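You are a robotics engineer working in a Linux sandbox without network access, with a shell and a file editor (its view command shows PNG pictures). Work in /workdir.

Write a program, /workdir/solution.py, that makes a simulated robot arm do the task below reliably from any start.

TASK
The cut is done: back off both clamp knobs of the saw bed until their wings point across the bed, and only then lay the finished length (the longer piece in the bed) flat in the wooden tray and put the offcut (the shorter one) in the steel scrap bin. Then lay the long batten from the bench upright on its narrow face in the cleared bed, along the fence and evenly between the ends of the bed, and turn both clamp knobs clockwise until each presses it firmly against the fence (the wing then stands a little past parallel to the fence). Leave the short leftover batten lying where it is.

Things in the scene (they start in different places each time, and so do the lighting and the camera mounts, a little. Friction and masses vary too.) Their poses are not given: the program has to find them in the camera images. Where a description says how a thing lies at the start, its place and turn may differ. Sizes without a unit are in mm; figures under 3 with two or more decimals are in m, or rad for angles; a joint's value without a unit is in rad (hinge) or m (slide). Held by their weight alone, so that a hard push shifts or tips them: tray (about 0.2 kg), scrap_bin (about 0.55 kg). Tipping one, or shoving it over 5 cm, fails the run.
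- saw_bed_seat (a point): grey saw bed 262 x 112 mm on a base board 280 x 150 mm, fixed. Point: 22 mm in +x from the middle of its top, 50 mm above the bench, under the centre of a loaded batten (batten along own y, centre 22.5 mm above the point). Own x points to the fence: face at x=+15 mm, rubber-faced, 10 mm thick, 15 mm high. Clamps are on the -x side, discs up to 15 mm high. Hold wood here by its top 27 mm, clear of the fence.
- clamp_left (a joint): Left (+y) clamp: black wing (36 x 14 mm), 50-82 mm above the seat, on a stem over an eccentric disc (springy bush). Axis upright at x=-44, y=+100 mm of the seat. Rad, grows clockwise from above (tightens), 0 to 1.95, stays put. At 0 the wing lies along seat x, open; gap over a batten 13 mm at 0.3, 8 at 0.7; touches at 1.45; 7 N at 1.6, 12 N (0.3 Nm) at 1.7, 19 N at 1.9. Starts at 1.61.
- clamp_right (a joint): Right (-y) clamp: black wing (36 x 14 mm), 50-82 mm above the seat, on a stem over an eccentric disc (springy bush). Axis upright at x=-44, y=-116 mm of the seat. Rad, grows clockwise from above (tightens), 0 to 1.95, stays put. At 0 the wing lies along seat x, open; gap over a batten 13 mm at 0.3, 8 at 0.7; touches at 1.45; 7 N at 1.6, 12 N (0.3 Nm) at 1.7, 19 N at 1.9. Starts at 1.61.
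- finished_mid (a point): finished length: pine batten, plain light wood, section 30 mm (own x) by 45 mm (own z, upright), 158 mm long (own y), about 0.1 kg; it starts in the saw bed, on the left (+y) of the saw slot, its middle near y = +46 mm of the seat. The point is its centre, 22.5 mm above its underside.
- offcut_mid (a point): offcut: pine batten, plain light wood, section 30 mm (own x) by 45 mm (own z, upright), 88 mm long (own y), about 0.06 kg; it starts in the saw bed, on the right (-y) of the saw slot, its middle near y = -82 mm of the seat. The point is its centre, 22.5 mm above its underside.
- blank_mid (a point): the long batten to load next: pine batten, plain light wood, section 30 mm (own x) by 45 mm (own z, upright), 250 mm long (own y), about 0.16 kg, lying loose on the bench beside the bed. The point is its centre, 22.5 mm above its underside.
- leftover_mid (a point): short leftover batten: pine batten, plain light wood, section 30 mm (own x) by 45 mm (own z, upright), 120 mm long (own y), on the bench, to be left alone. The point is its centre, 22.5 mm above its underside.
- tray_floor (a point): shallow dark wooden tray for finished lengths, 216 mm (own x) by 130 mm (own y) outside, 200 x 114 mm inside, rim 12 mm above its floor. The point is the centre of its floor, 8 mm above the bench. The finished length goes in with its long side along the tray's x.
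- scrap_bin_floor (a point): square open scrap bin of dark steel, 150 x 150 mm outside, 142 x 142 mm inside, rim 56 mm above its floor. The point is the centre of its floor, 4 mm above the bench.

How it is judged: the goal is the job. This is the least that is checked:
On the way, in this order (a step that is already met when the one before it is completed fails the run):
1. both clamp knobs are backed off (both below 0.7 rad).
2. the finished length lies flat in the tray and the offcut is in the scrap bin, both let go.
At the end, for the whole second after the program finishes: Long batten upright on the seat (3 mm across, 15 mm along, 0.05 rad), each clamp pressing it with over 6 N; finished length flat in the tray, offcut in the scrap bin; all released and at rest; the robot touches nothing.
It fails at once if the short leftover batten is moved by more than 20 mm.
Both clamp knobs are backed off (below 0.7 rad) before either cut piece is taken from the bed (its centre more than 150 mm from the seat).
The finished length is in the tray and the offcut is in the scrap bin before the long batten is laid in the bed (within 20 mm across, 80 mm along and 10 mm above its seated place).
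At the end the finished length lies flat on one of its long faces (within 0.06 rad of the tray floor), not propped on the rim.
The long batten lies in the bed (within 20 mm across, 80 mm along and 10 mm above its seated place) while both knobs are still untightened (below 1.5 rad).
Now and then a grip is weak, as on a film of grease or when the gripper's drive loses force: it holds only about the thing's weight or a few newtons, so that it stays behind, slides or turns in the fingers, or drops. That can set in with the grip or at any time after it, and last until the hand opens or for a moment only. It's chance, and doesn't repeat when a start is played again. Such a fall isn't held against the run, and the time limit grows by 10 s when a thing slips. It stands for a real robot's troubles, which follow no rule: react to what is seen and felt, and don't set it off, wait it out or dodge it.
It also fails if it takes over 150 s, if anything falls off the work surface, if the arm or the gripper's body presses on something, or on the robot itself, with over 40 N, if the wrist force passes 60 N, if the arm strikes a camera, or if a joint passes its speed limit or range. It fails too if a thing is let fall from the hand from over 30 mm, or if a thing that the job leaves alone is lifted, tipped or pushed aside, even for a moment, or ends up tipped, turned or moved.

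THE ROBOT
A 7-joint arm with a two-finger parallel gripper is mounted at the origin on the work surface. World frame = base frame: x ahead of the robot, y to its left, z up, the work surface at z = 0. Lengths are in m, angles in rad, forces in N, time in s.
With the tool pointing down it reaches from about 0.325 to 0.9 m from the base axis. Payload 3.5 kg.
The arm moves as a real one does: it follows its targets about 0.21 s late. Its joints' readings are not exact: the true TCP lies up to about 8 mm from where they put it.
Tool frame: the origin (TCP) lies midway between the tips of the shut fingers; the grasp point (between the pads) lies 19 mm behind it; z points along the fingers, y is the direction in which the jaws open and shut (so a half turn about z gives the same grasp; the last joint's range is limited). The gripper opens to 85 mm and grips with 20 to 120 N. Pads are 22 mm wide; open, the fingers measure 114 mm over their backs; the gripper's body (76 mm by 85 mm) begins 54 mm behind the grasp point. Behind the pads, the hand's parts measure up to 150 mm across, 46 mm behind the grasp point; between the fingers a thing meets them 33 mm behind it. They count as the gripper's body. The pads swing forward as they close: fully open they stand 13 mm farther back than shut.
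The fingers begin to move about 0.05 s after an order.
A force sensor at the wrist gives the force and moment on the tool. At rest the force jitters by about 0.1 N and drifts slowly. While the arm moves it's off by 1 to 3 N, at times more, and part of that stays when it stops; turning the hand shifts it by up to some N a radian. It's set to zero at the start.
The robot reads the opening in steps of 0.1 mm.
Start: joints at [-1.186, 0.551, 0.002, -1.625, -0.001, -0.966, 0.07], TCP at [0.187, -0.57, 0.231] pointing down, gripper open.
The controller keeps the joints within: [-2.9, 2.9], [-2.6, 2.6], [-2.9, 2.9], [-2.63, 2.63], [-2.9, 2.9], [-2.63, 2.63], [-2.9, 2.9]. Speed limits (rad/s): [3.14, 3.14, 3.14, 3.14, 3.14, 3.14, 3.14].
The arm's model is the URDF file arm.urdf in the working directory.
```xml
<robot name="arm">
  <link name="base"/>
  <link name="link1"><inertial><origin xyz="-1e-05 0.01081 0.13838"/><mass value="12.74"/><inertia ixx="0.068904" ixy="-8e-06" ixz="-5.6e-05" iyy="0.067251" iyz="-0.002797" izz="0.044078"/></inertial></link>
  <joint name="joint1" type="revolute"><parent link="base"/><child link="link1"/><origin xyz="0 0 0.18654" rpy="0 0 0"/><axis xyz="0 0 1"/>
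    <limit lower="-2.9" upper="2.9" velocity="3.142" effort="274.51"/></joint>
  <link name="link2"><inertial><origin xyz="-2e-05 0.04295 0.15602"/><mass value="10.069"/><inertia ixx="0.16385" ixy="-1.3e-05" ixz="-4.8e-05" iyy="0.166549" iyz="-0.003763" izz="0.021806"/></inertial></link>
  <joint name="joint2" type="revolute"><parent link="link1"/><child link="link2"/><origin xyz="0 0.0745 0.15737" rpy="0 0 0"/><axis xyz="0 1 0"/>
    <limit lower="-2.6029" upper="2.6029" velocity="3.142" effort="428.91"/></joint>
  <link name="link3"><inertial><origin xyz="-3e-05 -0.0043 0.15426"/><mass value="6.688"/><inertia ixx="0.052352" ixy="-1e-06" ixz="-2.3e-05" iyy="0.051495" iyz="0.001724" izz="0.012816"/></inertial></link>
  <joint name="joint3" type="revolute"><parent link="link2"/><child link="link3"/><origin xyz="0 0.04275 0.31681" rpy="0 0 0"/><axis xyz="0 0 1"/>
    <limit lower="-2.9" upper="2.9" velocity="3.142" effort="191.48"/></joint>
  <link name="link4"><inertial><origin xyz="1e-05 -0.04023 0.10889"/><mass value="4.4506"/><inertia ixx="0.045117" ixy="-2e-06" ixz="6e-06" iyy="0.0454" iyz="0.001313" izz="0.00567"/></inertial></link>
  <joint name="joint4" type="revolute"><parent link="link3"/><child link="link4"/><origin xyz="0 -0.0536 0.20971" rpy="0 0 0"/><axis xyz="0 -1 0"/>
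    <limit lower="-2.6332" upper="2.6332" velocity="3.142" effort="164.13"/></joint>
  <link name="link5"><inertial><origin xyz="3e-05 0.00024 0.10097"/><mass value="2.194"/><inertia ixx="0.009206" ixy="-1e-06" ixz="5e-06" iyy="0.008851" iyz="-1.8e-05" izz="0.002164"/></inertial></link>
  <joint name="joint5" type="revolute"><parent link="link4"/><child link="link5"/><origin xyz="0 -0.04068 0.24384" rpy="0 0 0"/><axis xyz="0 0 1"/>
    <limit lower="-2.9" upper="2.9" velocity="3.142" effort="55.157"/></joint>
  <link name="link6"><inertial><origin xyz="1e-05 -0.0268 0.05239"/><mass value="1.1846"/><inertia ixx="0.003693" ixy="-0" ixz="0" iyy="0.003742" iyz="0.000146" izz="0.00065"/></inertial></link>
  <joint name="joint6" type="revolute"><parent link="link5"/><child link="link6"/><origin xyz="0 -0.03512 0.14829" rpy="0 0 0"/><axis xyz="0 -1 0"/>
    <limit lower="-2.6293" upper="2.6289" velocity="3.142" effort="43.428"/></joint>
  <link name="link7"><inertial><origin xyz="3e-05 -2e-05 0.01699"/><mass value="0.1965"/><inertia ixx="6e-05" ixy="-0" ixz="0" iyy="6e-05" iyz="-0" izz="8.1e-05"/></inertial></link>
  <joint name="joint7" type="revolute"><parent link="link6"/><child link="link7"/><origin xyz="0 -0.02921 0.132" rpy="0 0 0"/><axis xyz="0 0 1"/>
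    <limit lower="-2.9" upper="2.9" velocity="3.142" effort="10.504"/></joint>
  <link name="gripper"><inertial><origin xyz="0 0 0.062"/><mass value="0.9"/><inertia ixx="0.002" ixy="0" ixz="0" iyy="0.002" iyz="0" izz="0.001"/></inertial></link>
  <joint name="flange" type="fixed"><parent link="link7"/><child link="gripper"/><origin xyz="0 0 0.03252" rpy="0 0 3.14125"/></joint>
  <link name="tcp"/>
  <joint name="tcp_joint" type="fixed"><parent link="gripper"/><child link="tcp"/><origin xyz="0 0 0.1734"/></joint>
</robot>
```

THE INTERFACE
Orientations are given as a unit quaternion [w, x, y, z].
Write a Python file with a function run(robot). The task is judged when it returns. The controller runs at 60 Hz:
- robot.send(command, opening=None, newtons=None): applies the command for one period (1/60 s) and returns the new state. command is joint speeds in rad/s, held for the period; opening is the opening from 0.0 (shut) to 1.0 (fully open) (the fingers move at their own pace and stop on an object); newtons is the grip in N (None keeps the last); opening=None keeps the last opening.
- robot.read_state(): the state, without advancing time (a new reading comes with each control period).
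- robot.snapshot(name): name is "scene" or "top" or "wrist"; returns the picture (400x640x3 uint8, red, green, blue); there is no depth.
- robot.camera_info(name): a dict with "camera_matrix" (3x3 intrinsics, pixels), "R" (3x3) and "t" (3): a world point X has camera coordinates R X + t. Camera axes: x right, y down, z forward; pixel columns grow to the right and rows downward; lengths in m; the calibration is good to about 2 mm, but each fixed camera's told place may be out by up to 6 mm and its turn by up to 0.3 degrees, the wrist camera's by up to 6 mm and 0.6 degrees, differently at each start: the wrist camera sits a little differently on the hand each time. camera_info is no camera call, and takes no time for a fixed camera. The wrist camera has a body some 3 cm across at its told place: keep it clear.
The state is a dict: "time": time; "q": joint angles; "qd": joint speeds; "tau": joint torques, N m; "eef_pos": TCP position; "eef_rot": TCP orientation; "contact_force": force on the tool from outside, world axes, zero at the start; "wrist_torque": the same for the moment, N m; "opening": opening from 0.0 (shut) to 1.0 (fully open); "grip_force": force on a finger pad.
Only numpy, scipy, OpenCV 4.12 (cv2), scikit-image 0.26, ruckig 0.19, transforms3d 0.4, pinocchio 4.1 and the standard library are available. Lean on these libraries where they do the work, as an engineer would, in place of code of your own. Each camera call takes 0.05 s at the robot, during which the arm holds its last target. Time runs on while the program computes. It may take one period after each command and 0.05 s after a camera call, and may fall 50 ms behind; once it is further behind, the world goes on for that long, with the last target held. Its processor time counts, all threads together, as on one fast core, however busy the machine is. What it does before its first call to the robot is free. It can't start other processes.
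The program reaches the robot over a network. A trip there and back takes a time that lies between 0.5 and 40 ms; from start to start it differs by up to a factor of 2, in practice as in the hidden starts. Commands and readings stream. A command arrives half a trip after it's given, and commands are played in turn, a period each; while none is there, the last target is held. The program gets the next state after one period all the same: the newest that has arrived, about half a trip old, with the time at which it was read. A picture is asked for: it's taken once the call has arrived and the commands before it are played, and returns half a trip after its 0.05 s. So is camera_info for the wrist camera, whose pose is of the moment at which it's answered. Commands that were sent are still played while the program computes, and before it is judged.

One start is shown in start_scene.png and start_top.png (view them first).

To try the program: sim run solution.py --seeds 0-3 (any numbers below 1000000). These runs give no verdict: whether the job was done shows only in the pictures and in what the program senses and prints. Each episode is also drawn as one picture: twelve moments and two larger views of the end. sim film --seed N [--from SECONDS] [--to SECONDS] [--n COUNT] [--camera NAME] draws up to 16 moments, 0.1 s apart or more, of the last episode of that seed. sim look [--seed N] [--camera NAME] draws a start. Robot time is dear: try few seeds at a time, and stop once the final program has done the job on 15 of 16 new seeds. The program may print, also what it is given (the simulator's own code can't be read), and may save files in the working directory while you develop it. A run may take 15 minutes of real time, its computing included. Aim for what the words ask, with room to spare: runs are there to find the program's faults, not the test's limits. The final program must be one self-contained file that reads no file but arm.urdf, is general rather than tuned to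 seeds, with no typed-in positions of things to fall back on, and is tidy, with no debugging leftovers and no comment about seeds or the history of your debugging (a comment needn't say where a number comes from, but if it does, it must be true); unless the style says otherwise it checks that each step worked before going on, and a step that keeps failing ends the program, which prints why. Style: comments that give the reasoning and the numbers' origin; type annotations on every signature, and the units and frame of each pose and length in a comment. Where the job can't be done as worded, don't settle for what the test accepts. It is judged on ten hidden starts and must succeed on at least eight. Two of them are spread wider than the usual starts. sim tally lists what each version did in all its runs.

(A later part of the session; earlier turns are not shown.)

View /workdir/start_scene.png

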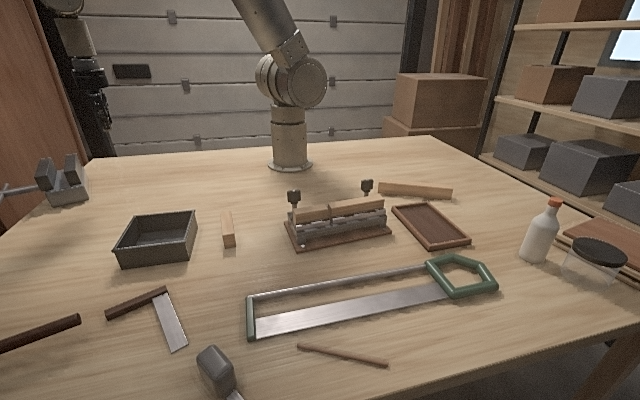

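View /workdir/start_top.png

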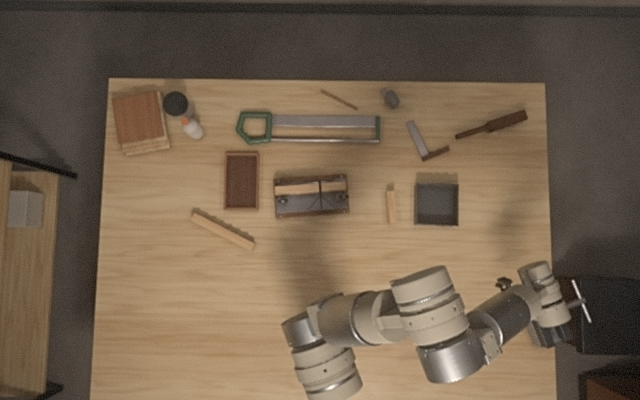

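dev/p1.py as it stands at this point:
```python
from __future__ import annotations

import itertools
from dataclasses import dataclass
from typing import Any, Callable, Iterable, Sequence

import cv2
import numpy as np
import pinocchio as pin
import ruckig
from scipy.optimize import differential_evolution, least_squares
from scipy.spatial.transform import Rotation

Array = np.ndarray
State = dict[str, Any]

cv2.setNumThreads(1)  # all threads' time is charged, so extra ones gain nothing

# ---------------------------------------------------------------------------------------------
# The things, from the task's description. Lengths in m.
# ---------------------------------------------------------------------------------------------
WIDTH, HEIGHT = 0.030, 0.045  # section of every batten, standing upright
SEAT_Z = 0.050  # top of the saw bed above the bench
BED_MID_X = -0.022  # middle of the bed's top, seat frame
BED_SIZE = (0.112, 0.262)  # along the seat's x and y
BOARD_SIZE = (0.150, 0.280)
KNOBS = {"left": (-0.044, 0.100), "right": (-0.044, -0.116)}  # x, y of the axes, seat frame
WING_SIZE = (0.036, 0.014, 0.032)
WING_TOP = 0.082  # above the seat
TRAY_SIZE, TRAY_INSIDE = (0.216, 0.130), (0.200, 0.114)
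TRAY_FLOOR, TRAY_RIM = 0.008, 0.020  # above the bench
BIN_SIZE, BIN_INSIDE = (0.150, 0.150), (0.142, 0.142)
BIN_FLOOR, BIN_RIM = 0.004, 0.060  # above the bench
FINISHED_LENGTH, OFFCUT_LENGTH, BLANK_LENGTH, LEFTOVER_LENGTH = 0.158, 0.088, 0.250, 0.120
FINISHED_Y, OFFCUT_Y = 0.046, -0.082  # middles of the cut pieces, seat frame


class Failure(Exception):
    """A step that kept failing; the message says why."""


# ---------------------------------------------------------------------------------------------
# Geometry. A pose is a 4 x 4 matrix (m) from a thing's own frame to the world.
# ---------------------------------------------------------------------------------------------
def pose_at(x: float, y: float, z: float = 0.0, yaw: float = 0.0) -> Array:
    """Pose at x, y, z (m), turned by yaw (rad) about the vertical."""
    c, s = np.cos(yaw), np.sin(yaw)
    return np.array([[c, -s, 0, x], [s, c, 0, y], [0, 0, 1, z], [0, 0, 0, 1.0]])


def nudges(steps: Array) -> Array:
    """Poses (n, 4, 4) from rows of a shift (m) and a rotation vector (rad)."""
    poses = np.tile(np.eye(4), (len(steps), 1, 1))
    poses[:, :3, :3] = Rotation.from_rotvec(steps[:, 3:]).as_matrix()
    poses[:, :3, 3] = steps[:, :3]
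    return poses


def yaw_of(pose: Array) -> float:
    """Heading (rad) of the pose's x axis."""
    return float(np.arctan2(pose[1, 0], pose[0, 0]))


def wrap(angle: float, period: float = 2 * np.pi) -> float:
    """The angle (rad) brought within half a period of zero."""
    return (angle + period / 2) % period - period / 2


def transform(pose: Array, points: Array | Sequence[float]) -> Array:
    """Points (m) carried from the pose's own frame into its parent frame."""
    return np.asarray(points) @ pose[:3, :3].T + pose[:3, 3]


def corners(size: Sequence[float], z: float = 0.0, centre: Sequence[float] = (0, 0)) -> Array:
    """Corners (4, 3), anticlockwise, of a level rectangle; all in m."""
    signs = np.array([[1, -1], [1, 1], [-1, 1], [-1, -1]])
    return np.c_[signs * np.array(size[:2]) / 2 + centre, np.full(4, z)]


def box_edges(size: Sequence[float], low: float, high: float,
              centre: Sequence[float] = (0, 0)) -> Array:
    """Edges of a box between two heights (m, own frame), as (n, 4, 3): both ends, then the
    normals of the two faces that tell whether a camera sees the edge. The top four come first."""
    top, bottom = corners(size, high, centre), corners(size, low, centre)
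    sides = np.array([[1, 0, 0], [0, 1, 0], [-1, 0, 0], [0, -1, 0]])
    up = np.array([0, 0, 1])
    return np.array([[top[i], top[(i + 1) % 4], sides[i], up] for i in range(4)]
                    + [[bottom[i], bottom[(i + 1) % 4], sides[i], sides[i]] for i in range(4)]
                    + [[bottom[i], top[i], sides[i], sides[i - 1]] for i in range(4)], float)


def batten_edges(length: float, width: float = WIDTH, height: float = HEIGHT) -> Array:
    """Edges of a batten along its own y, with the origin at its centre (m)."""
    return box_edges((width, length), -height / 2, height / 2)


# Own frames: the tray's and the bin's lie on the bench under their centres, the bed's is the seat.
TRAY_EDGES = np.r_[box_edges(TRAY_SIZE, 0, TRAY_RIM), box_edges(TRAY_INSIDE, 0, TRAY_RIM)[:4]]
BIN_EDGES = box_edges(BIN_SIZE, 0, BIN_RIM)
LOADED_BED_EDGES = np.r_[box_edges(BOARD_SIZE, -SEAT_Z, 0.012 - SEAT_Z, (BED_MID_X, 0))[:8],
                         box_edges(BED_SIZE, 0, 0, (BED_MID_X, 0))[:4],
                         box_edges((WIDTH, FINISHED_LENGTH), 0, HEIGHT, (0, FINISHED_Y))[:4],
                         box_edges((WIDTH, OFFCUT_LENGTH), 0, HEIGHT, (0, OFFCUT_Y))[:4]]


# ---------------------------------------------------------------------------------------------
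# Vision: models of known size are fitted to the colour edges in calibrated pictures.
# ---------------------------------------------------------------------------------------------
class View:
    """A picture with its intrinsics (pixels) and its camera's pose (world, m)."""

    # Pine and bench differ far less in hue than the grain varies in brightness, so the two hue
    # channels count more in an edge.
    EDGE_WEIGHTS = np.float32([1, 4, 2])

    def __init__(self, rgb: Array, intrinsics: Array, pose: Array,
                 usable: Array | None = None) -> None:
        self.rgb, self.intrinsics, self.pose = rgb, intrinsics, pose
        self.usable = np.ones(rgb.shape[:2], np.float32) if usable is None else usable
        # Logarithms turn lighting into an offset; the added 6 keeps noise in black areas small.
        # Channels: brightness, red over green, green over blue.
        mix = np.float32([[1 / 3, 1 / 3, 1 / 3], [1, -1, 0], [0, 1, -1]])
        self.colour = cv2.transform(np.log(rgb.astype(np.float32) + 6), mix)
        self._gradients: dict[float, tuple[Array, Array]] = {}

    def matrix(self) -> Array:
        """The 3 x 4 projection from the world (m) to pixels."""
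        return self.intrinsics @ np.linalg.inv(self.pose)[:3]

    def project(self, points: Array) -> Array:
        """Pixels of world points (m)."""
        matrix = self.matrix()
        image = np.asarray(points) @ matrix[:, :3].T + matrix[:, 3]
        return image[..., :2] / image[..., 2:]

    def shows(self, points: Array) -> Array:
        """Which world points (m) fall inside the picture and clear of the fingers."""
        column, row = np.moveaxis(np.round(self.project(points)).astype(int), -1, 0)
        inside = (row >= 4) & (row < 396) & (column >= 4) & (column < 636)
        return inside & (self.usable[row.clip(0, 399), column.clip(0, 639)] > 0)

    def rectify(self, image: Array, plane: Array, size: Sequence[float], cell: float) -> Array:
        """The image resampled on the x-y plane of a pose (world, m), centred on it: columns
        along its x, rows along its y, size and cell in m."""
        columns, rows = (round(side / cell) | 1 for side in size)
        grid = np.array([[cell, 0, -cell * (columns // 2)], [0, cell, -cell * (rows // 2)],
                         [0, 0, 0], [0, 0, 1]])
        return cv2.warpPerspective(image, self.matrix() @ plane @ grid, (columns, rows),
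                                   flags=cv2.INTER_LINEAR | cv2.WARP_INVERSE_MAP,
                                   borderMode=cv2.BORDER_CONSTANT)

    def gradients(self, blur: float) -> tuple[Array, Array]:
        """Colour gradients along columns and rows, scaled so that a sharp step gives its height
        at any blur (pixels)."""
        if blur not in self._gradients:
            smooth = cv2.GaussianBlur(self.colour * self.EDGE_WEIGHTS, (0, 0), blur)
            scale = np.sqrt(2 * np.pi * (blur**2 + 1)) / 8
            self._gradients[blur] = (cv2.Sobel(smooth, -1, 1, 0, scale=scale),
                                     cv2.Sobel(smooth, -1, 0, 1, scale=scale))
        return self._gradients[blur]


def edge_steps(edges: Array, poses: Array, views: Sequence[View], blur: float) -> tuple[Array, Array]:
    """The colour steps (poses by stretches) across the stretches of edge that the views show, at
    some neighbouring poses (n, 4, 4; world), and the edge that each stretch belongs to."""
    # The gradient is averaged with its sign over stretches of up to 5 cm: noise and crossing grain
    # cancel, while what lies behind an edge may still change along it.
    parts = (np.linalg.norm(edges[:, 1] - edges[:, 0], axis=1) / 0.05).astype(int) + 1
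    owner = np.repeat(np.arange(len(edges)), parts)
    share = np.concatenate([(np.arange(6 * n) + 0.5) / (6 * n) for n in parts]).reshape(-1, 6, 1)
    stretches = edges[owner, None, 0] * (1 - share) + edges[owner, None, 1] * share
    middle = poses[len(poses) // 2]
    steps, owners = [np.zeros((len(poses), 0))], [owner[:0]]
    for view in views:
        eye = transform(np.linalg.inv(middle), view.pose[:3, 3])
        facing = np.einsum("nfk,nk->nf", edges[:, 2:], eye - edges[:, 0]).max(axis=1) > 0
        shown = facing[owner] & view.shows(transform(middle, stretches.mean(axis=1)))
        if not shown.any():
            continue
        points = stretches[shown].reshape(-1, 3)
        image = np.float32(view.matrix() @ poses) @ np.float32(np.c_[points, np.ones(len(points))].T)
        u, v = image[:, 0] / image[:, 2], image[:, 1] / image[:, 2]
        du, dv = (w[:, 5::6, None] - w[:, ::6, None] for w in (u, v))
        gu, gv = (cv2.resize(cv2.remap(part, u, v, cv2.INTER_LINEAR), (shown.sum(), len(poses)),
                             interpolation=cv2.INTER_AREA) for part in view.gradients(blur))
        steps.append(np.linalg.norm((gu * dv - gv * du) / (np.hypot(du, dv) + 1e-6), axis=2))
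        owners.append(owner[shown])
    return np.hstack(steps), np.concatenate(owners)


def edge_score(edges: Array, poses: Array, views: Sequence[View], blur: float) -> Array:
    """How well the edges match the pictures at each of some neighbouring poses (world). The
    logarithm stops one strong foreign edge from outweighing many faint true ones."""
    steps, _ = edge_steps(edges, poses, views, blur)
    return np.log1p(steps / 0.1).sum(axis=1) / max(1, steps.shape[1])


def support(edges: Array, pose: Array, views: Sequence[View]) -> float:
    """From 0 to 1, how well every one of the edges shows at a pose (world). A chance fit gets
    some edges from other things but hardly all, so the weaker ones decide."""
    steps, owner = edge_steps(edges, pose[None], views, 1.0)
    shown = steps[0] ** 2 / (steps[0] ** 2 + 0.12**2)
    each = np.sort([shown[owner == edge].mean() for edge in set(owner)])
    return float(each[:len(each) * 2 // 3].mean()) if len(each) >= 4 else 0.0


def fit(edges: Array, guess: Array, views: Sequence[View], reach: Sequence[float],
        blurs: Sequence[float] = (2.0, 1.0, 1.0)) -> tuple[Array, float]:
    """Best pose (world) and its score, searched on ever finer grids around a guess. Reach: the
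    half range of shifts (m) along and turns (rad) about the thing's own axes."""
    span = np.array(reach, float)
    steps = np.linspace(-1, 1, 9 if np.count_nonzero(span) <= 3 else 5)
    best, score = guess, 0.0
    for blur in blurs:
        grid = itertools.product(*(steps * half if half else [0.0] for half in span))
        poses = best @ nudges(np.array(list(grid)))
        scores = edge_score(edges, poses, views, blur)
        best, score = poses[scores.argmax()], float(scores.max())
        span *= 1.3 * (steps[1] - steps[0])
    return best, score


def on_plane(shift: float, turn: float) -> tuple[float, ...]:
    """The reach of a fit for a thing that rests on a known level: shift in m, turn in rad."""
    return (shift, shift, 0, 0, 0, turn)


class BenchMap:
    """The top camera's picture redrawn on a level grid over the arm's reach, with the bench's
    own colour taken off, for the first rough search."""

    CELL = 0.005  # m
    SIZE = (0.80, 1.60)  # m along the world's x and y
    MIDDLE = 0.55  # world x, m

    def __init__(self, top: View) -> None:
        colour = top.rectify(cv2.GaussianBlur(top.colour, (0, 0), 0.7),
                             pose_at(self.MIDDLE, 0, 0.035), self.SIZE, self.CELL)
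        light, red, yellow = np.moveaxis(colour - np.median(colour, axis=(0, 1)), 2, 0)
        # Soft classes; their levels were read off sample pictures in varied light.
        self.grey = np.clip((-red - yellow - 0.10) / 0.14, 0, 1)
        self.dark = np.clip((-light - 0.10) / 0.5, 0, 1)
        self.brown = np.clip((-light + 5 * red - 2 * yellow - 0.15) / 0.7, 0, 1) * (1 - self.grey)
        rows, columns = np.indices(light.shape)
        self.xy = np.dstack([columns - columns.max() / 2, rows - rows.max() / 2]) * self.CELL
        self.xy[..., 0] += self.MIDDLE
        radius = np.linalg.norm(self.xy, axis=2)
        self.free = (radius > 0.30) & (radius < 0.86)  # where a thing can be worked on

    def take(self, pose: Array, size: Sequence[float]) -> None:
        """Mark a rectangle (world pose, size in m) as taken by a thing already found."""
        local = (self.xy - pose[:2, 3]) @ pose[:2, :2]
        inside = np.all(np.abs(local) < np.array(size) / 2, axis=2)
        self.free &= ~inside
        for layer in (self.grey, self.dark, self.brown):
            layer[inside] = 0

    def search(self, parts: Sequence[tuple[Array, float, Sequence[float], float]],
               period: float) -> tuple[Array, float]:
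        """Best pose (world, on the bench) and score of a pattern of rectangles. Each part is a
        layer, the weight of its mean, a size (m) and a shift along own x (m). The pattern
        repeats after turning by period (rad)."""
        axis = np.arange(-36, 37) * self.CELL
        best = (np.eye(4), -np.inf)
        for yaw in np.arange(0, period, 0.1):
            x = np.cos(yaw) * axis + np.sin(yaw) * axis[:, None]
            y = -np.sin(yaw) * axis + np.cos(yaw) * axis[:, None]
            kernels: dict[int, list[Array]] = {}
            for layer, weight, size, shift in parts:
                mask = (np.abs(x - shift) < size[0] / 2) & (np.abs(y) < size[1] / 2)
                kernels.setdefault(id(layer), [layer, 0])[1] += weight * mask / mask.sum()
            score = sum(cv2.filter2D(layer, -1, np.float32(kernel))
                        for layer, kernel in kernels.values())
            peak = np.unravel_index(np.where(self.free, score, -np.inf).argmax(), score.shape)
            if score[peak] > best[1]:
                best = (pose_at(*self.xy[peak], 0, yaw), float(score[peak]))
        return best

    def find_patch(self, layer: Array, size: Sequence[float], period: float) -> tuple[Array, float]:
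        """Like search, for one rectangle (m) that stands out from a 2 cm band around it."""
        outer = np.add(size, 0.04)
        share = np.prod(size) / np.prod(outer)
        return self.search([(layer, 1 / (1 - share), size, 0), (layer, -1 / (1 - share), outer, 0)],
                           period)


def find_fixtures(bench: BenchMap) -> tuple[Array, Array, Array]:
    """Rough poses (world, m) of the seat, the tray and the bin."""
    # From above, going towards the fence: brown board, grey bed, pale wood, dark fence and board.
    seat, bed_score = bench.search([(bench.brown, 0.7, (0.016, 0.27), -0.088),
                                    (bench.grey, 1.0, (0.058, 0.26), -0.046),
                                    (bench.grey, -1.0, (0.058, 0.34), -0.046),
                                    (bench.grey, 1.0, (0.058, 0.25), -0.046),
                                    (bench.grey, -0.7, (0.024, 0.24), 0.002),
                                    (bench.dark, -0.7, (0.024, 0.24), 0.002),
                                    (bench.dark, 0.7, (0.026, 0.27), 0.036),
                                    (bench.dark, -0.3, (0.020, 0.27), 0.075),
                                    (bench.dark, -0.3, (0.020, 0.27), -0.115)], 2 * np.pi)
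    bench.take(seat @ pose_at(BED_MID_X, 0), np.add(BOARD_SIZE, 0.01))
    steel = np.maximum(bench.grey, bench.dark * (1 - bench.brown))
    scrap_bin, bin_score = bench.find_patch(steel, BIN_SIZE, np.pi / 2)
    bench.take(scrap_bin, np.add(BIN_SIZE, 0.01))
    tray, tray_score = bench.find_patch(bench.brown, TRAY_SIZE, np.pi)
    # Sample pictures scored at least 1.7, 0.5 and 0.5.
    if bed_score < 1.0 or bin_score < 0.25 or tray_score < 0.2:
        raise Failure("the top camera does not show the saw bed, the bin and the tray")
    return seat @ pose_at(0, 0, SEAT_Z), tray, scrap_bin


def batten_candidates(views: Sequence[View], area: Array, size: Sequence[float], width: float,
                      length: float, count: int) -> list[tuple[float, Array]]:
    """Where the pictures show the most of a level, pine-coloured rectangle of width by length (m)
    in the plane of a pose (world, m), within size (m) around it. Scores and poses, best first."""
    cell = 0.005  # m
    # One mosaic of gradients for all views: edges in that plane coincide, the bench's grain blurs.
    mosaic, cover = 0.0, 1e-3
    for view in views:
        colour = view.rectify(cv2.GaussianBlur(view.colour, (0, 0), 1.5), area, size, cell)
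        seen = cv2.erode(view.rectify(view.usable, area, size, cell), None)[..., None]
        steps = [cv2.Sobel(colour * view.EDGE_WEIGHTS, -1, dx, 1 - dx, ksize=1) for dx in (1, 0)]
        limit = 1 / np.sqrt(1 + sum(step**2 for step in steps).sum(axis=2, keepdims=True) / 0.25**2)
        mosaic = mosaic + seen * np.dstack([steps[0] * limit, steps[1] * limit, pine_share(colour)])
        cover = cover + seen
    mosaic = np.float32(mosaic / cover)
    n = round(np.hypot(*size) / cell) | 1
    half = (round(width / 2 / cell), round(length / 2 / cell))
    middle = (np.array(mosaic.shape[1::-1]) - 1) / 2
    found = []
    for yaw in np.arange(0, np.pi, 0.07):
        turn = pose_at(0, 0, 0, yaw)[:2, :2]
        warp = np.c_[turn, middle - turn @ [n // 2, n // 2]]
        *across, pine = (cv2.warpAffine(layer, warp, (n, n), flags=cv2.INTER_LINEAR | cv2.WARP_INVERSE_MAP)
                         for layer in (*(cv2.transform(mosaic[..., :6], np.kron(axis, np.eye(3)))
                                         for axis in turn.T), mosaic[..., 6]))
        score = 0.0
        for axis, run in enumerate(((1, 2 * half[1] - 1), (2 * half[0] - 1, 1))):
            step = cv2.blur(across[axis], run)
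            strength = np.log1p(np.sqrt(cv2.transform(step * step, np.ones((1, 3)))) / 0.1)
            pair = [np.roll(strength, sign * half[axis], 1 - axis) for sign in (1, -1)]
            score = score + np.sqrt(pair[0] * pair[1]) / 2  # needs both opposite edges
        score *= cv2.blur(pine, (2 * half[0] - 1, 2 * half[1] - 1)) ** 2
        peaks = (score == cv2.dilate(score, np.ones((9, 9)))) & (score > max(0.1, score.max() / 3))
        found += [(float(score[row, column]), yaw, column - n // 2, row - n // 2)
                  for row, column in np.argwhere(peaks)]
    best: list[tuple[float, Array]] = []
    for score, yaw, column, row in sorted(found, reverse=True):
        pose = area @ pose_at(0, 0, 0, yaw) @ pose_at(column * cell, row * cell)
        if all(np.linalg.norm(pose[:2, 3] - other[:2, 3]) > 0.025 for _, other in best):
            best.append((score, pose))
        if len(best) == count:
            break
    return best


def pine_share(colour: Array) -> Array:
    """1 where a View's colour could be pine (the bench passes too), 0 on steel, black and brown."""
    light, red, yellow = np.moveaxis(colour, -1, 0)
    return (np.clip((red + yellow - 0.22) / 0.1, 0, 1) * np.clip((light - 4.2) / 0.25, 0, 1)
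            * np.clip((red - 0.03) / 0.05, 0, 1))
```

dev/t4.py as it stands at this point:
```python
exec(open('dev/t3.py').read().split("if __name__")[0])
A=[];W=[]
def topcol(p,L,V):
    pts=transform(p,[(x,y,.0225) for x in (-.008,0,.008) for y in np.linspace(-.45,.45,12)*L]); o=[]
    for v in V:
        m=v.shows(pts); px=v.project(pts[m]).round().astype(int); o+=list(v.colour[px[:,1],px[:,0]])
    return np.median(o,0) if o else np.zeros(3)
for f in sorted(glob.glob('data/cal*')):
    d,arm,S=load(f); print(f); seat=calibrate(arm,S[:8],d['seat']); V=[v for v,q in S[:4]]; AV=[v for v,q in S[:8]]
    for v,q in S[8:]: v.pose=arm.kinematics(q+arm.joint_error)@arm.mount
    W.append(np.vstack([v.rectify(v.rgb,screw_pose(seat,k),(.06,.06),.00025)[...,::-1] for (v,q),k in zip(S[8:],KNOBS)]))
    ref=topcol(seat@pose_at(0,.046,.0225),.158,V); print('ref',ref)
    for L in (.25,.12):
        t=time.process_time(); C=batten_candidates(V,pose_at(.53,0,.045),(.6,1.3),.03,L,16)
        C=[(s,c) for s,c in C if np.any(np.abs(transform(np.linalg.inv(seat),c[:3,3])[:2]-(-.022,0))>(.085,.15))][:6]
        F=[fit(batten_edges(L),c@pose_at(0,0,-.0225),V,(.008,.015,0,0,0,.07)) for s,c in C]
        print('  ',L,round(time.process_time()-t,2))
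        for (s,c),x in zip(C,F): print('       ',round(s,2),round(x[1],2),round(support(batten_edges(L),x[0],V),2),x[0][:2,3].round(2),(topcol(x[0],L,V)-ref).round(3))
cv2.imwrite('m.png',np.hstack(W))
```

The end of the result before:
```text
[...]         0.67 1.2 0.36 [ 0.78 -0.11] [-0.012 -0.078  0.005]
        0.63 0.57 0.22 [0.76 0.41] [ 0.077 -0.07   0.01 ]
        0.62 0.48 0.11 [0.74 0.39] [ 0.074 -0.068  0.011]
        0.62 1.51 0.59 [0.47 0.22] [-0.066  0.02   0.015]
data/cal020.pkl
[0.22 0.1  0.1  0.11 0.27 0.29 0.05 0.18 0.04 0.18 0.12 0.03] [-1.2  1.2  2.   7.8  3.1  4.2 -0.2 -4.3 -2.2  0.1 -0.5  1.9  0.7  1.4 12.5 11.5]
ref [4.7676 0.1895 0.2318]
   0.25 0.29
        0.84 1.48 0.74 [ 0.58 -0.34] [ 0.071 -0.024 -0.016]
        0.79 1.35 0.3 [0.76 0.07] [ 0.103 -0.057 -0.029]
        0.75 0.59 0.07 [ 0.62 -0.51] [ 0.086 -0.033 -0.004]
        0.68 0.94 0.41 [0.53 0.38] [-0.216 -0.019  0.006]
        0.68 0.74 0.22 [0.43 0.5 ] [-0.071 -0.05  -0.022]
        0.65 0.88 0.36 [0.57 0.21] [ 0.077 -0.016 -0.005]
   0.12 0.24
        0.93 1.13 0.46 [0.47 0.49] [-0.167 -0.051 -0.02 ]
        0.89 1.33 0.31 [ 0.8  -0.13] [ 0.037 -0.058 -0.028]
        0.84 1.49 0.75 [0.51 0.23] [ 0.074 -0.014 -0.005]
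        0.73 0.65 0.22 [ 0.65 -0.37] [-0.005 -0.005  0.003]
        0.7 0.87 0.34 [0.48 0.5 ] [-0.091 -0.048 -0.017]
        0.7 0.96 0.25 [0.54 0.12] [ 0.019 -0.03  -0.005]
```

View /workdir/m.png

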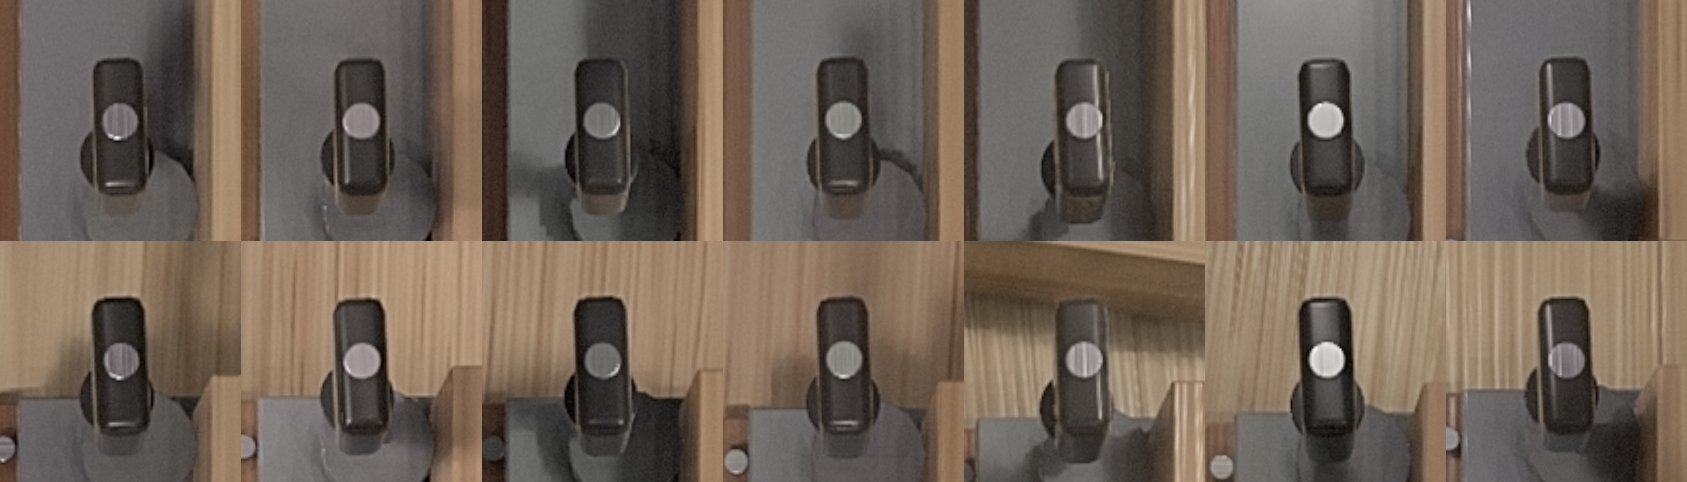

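```bash
cd /workdir; python3 - <<'E'
p1=open('dev/p1.py').read()
p1=p1.replace('''    middle = poses[len(poses) // 2]
    steps, owners = [np.zeros((len(poses), 0))], [owner[:0]]
''','''    middle = poses[len(poses) // 2]
    steps, owners = [np.zeros((len(poses), 0))], [owner[:0]]
    # Copies of the model, shifted off any real edge, tell how rough the background is in each
    # stretch's direction: a step along the grain needs to be far higher to mean anything.
    poses = np.r_[middle @ DECOYS, poses]
''')
p1=p1.replace('''        steps.append(np.linalg.norm((gu * dv - gv * du) / (np.hypot(du, dv) + 1e-6), axis=2))
''','''        across = np.abs(gu * dv - gv * du) / (np.hypot(du, dv) + 1e-6)
        rough = np.median(across[:len(DECOYS)], axis=0) + NOISE_STEP
        steps.append(np.linalg.norm(across[len(DECOYS):] / rough, axis=2))
''')
p1=p1.replace("def edge_steps(","""DECOYS = nudges(np.c_[np.random.default_rng(0).uniform(-0.04, 0.04, (25, 3)), np.zeros((25, 3))])
NOISE_STEP = 0.012  # about what pixel noise alone gives as a step in log colour


def edge_steps(""")
p1=p1.replace("np.log1p(steps / 0.1).sum(axis=1) / max(1, steps.shape[1])","(np.log1p((steps / 3) ** 2) ** 0.6).sum(axis=1) / max(1, steps.shape[1])")
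p1=p1.replace("steps[0] ** 2 + 0.12**2","steps[0] ** 2 + 3.0**2")
p1=p1.replace('''            step = cv2.blur(across[axis], run)
            strength = np.log1p(np.sqrt(cv2.transform(step * step, np.ones((1, 3)))) / 0.1)
''','''            step = np.abs(cv2.blur(across[axis], run))
            step /= np.median(step[::4, ::4][pine[::4, ::4] > 0.5], axis=0) + NOISE_STEP / 3
            strength = np.log1p(np.sqrt(cv2.transform(step * step, np.ones((1, 3)))) / 2)
''')
p1=p1.replace("        score *= cv2.blur(pine, (2 * half[0] - 1, 2 * half[1] - 1)) ** 2","        score *= cv2.blur(pine, (2 * half[0] - 1, 2 * half[1] - 1)) ** 3")
p1=p1.replace("length: float, count: int) ->","length: float, count: int, allowed: Callable[[Array], bool]) ->")
p1=p1.replace("> 0.025 for _, other in best):","> 0.035 for _, other in best) and allowed(pose):")
p1=p1.replace('''        for layer in (self.grey, self.dark, self.brown):
            layer[inside] = 0
''','''        self.occupied |= inside
        for layer in (self.grey, self.dark, self.brown):
            layer[inside] = 0

    def is_bare(self, pose: Array, size: Sequence[float]) -> bool:
        """Whether a rectangle (world pose, size in m) holds next to nothing but light wood."""
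        spots = np.dstack(np.meshgrid(np.linspace(-0.5, 0.5, 9), np.linspace(-0.5, 0.5, 21))) * size
        cells = (spots @ pose[:2, :2].T + pose[:2, 3] - self.xy[0, 0]) / self.CELL
        return cv2.remap(np.float32(self.occupied), np.float32(cells), None, cv2.INTER_NEAREST,
                         borderValue=1).mean() < 0.12
''')
p1=p1.replace("  # where a thing can be worked on\n","  # where a thing can be worked on\n        self.occupied = self.grey > 0.5\n")
p1=p1.replace("    # Sample pictures scored","    bench.take(tray, TRAY_SIZE)\n    # Sample pictures scored")
open('dev/p1.py','w').write(p1)
E
cat > dev/t4.py <<'E'
exec(open('dev/t3.py').read().split("if __name__")[0])
A=[]
for f in sorted(glob.glob('data/cal*')):
    d,arm,S=load(f); print(f); seat=calibrate(arm,S[:8],d['seat']); V=[v for v,q in S[:4]]; AV=[v for v,q in S[:8]]
    ci=d['top'][1]; top=View(d['top'][0],ci['camera_matrix'],camera_pose(ci)); top.pose[:3,3]+=(seat-d['seat'])[:3,3]; b=BenchMap(top); _,tray,bn=find_fixtures(b)
    tr,_=fit(TRAY_EDGES,tray,V,on_plane(.015,.1)); bi,_=fit(BIN_EDGES,bn,V,on_plane(.015,.12)); print('tray/bin',(tr-tray)[:2,3],(bi-bn)[:2,3],support(TRAY_EDGES,tr,V),support(BIN_EDGES,bi,V))
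    for v,q in S[8:]: v.pose=arm.kinematics(q+arm.joint_error)@arm.mount
    for (v,q),k in zip(S[8:],KNOBS):
        for w in (.012,.0128,.0135):
            e=box_edges((.031,w),0,0)[[1,3]]
            ang=np.arange(-.2,2.2,.01); P=np.array([screw_pose(seat,k)@pose_at(0,0,0,-a) for a in ang]); sc=edge_score(e,P,[v],1.); print('  wing',round(ang[sc.argmax()],2),sc.max().round(2),np.median(sc).round(2),end='')
    print(); ims=[v.rgb[...,::-1].copy() for v in V]
    for L in (.25,.12):
        t=time.process_time(); C=batten_candidates(V,pose_at(.53,0,.045),(.6,1.3),.03,L,6,lambda p:b.is_bare(p,(.055,L)))
        F=[fit(batten_edges(L),c@pose_at(0,0,-.0225),V,(.024,.03,0,0,0,.07),(3.,1.5,1.,1.)) for s,c in C]
        print('  ',L,round(time.process_time()-t,2))
        for (s,c),x in zip(C,F): print('       ',round(s,2),round(x[1],2),round(support(batten_edges(L),x[0],V),2),x[0][:2,3].round(3),(np.linalg.inv(c)@x[0])[:2,3].round(3))
        p=max(F,key=lambda x:support(batten_edges(L),x[0],V))[0]; b.take(p,(.04,L))
        for im,v in zip(ims,V): draw(im,v,batten_edges(L),p,(255,0,0) if L>.2 else (0,0,255))
    for im,v in zip(ims,V): draw(im,v,TRAY_EDGES,tr,(0,255,0));draw(im,v,BIN_EDGES,bi,(0,255,0))
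    A.append(np.hstack([cv2.resize(i,None,fx=.7,fy=.7,interpolation=cv2.INTER_AREA) for i in ims]))
cv2.imwrite('m.png',np.vstack(A))
E
python3 dev/t4.py
```

View /workdir/m.png

```text
data/cal005.pkl
[0.01 0.04 0.08 0.16 0.05 0.12 0.2  0.1  0.16 0.11 0.11] [-1.9  5.4 -1.6  0.8 -1.  -0.4 -0.1 -2.2 -1.4  1.9 -1.3  0.3 -0.1 -0.5  2.6 10.1]
tray/bin [ 0.0075 -0.0073] [-0.0083 -0.    ] 0.7618974344251421 0.7759793379078593
  wing 1.6 2.05 0.65  wing 1.68 1.81 0.62  wing 1.69 1.99 0.7  wing 1.62 2.43 1.04  wing 1.62 2.6 1.08  wing 1.65 2.4 0.98
   0.25 0.42
        1.6 1.5 0.75 [0.427 0.3  ] [-0.001 -0.004]
        1.57 1.27 0.4 [0.753 0.12 ] [ 0.    -0.028]
        1.54 1.46 0.6 [ 0.737 -0.033] [-0.005  0.001]
        1.25 0.58 0.29 [ 0.663 -0.242] [0.016 0.001]
        1.23 1.0 0.34 [ 0.652 -0.201] [-0.002 -0.033]
        1.23 0.82 0.31 [ 0.785 -0.484] [-0.025 -0.009]
   0.12 0.35
        1.69 0.82 0.19 [ 0.759 -0.225] [-0.012  0.03 ]
        1.61 1.22 0.28 [0.762 0.184] [ 0.001 -0.029]
        1.55 1.31 0.51 [ 0.726 -0.114] [-0.009  0.012]
        1.41 0.82 0.18 [ 0.699 -0.324] [ 0.028 -0.023]
        1.38 1.12 0.49 [ 0.51 -0.21] [0.008 0.007]
        1.37 1.0 0.54 [ 0.785 -0.423] [-0.019 -0.006]
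data/cal006.pkl
[0.05 0.08 0.04 0.19 0.1  0.04 0.05 0.17 0.07 0.12 0.1 ] [-2.3 -0.2  3.6  4.2  1.4  5.3 -0.1 -2.3 -1.9  1.3 -1.2  0.8  1.1  0.4  8.6  8.4]
tray/bin [-0.0054  0.0038] [0.0017 0.0034] 0.9140867351590467 0.9519824799600388
  wing 1.59 2.47 0.83  wing 1.61 2.33 0.69  wing 1.67 2.11 0.52  wing 1.61 2.37 0.87  wing 1.62 2.33 0.81  wing 1.69 2.27 0.93
   0.25 0.4
        1.95 1.64 0.79 [0.61  0.368] [ 0.    -0.002]
        1.45 1.01 0.51 [ 0.669 -0.267] [-0.026 -0.012]
        1.32 0.91 0.34 [ 0.785 -0.462] [-0.017  0.012]
        1.27 0.51 0.16 [ 0.248 -0.268] [-0.022  0.002]
        1.27 0.74 0.39 [ 0.701 -0.297] [ 0.015 -0.016]
        1.26 0.92 0.27 [ 0.612 -0.142] [-0.002 -0.029]
   0.12 0.33
        1.83 1.67 0.8 [ 0.644 -0.132] [-0.    -0.003]
        1.61 1.2 0.52 [ 0.678 -0.313] [-0.004  0.007]
        1.6 1.07 0.55 [0.8   0.405] [-0.001  0.002]
        1.59 1.01 0.39 [ 0.771 -0.249] [0.026 0.011]
        1.52 0.99 0.53 [ 0.669 -0.197] [ 0.031 -0.008]
        1.38 0.77 0.26 [ 0.588 -0.193] [-0.019 -0.002]
data/cal007.pkl
[0.1  0.1  0.12 0.17 0.06 0.24 0.31 0.17 0.05 0.02 0.12] [ 1.7  1.2  0.7  7.5 -3.   6.9 -0.1 -2.4 -1.6  1.7 -1.3  0.6  1.9 -1.2  6.3  8.3]
tray/bin [ 0.0078 -0.0151] [ 0.0044 -0.0017] 0.8045957308215798 0.9433550491325176
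  wing 1.6 1.61 0.51  wing 1.61 1.57 0.57  wing 1.62 1.78 0.45  wing 1.61 1.95 0.92  wing 1.62 2.25 0.97  wing 1.63 1.99 0.82
   0.25 0.4
        1.41 1.6 0.65 [0.445 0.35 ] [-0.003  0.001]
        1.37 1.12 0.51 [ 0.55  -0.248] [-0.003  0.003]
        1.33 0.88 0.56 [ 0.461 -0.136] [-0.024  0.004]
        1.32 0.78 0.27 [0.671 0.339] [0.031 0.004]
        1.3 1.03 0.35 [0.563 0.352] [-0.017 -0.038]
        1.29 1.17 0.29 [0.444 0.113] [0.029 0.033]
   0.12 0.33
        1.73 1.43 0.51 [ 0.783 -0.537] [0.034 0.004]
        1.63 1.02 0.52 [0.702 0.404] [0.012 0.004]
        1.52 1.53 0.64 [ 0.501 -0.247] [-0.001  0.004]
        1.43 0.9 0.23 [ 0.472 -0.377] [-0.013 -0.012]
        1.42 0.98 0.37 [ 0.716 -0.501] [0.02  0.025]
        1.35 1.25 0.21 [ 0.683 -0.44 ] [-0.02   0.036]
data/cal013.pkl
[0.05 0.17 0.09 0.07 0.14 0.28 0.32 0.15 0.18 0.19] [-2.8 -0.4  2.2 -3.  -5.   0.8 -0.  -2.1 -2.5  1.9 -0.9  0.2  0.4 -6.9 -1.2  5.9]
tray/bin [ 0.0054 -0.0036] [-0.0023  0.0057] 0.8979257290111711 0.8985486251754082
  wing 1.59 2.36 0.94  wing 1.59 2.45 0.87  wing 1.69 2.15 0.66  wing 1.6 2.53 1.14  wing 1.6 2.47 0.95  wing 1.55 2.06 0.81
   0.25 0.39
        1.56 1.45 0.53 [ 0.748 -0.098] [-0.009 -0.001]
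        1.53 1.06 0.24 [ 0.482 -0.33 ] [0.023 0.014]
        1.5 1.05 0.19 [ 0.498 -0.328] [ 0.022 -0.042]
        1.49 1.22 0.33 [0.761 0.042] [-0.008 -0.007]
        1.47 1.57 0.73 [ 0.486 -0.299] [-0.002  0.001]
        1.39 1.11 0.33 [0.389 0.185] [-0.    -0.024]
   0.12 0.32
        1.82 1.88 0.83 [0.388 0.185] [0.    0.001]
        1.64 1.25 0.46 [ 0.775 -0.54 ] [ 0.024 -0.003]
        1.58 1.0 0.34 [ 0.393 -0.399] [-0.001 -0.001]
        1.56 0.96 0.24 [ 0.433 -0.334] [0.02 0.  ]
        1.52 1.06 0.35 [ 0.547 -0.324] [ 0.021 -0.027]
        1.51 0.79 0.32 [ 0.448 -0.392] [0.007 0.001]
data/cal014.pkl
[0.19 0.23 0.1  0.16 0.35 0.17 0.1  0.29 0.15 0.14 0.16 0.09] [-2.5 -2.1  0.1 -0.   4.1  2.9  0.  -3.3 -1.7  0.8 -0.6  1.2  0.3  3.3 -6.6  5. ]
tray/bin [0.0022 0.0135] [0.0057 0.0117] 0.8532685166582684 0.933153805475769
  wing 1.61 1.37 0.46  wing 1.63 1.51 0.47  wing 1.62 1.81 0.49  wing 1.6 1.57 0.7  wing 1.59 1.55 0.69  wing 1.63 1.6 0.72
   0.25 0.4
        1.62 1.55 0.74 [ 0.422 -0.307] [-0.001  0.   ]
        1.39 0.81 0.5 [ 0.476 -0.405] [ 0.031 -0.008]
        1.38 0.76 0.42 [0.493 0.177] [-0.007  0.006]
        1.33 0.83 0.31 [ 0.489 -0.34 ] [0.004 0.005]
        1.31 0.7 0.28 [0.417 0.169] [-0.023 -0.011]
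        1.29 0.67 0.4 [0.674 0.452] [ 0.006 -0.007]
   0.12 0.33
        1.59 1.55 0.68 [0.483 0.289] [-0.002  0.001]
        1.54 0.92 0.56 [0.737 0.418] [0.018 0.005]
        1.53 1.33 0.46 [0.741 0.194] [-0.002 -0.019]
        1.46 0.79 0.32 [0.779 0.423] [ 0.016 -0.021]
        1.42 0.69 0.34 [0.443 0.39 ] [0.018 0.018]
        1.37 0.93 0.16 [0.715 0.092] [ 0.001 -0.038]
data/cal019.pkl
[0.1  0.2  0.01 0.28 0.08 0.14 0.24 0.14 0.08 0.12 0.18] [ 2.5 -1.1 -0.8 -3.9  0.6 -3.3  0.  -1.6 -3.7  2.8 -0.7  0.  -0.7 -3.7 -4.3  2.2]
tray/bin [ 0.0003 -0.0012] [ 0.004  -0.0011] 0.8858615853153085 0.9784180375286569
  wing 1.6 2.47 0.89  wing 1.61 2.57 0.69  wing 1.56 2.38 0.46  wing 1.63 2.53 0.97  wing 1.61 2.66 0.92  wing 1.58 2.48 0.81
   0.25 0.43
        1.89 1.87 0.92 [0.466 0.152] [-0.002 -0.003]
        1.45 0.76 0.22 [ 0.464 -0.097] [-0.001  0.023]
        1.36 0.89 0.21 [ 0.524 -0.298] [-0.001 -0.03 ]
        1.35 0.77 0.47 [ 0.548 -0.16 ] [-0.004 -0.004]
        1.3 0.79 0.39 [0.65  0.243] [-0.017 -0.025]
        1.27 0.89 0.21 [ 0.523 -0.298] [-0.005  0.021]
   0.12 0.34
        1.79 1.64 0.84 [ 0.483 -0.288] [-0.001 -0.003]
        1.77 0.84 0.27 [ 0.798 -0.28 ] [-0.002 -0.02 ]
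        1.43 0.77 0.3 [0.763 0.409] [0.03  0.004]
        1.31 1.26 0.46 [ 0.779 -0.115] [-0.007 -0.002]
        1.28 0.94 0.46 [ 0.453 -0.345] [-0.033 -0.032]
        1.27 0.95 0.39 [0.634 0.224] [-0.035  0.017]
data/cal020.pkl
[0.22 0.1  0.1  0.11 0.27 0.29 0.05 0.18 0.04 0.18 0.12 0.03] [-1.2  1.2  2.   7.8  3.1  4.2 -0.2 -4.3 -2.2  0.1 -0.5  1.9  0.7  1.4 12.5 11.5]
tray/bin [-0.0006 -0.0097] [-0.0015 -0.0094] 0.9318767130092247 0.9184893912417512
  wing 1.6 2.18 0.76  wing 1.59 2.09 0.42  wing 1.66 1.84 0.3  wing 1.61 2.25 0.71  wing 1.62 2.43 0.85  wing 1.66 2.21 0.71
   0.25 0.43
        1.64 1.75 0.85 [ 0.579 -0.343] [-0.001 -0.001]
        1.58 0.61 0.15 [ 0.653 -0.508] [0.033 0.007]
        1.35 1.0 0.45 [0.534 0.383] [-0.021  0.003]
        1.34 1.08 0.46 [0.574 0.214] [-0.002 -0.002]
        1.3 1.08 0.32 [ 0.663 -0.361] [0.019 0.001]
        1.27 0.87 0.46 [0.451 0.198] [0.009 0.013]
   0.12 0.36
        1.67 1.81 0.87 [0.51  0.227] [ 0.    -0.001]
        1.51 0.97 0.37 [0.509 0.111] [0.    0.023]
        1.5 0.98 0.35 [0.751 0.397] [ 0.018 -0.015]
        1.35 1.04 0.51 [ 0.481 -0.431] [0.032 0.022]
        1.33 1.0 0.37 [ 0.728 -0.434] [0.033 0.002]
        1.32 1.05 0.42 [0.559 0.115] [ 0.008 -0.019]
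```

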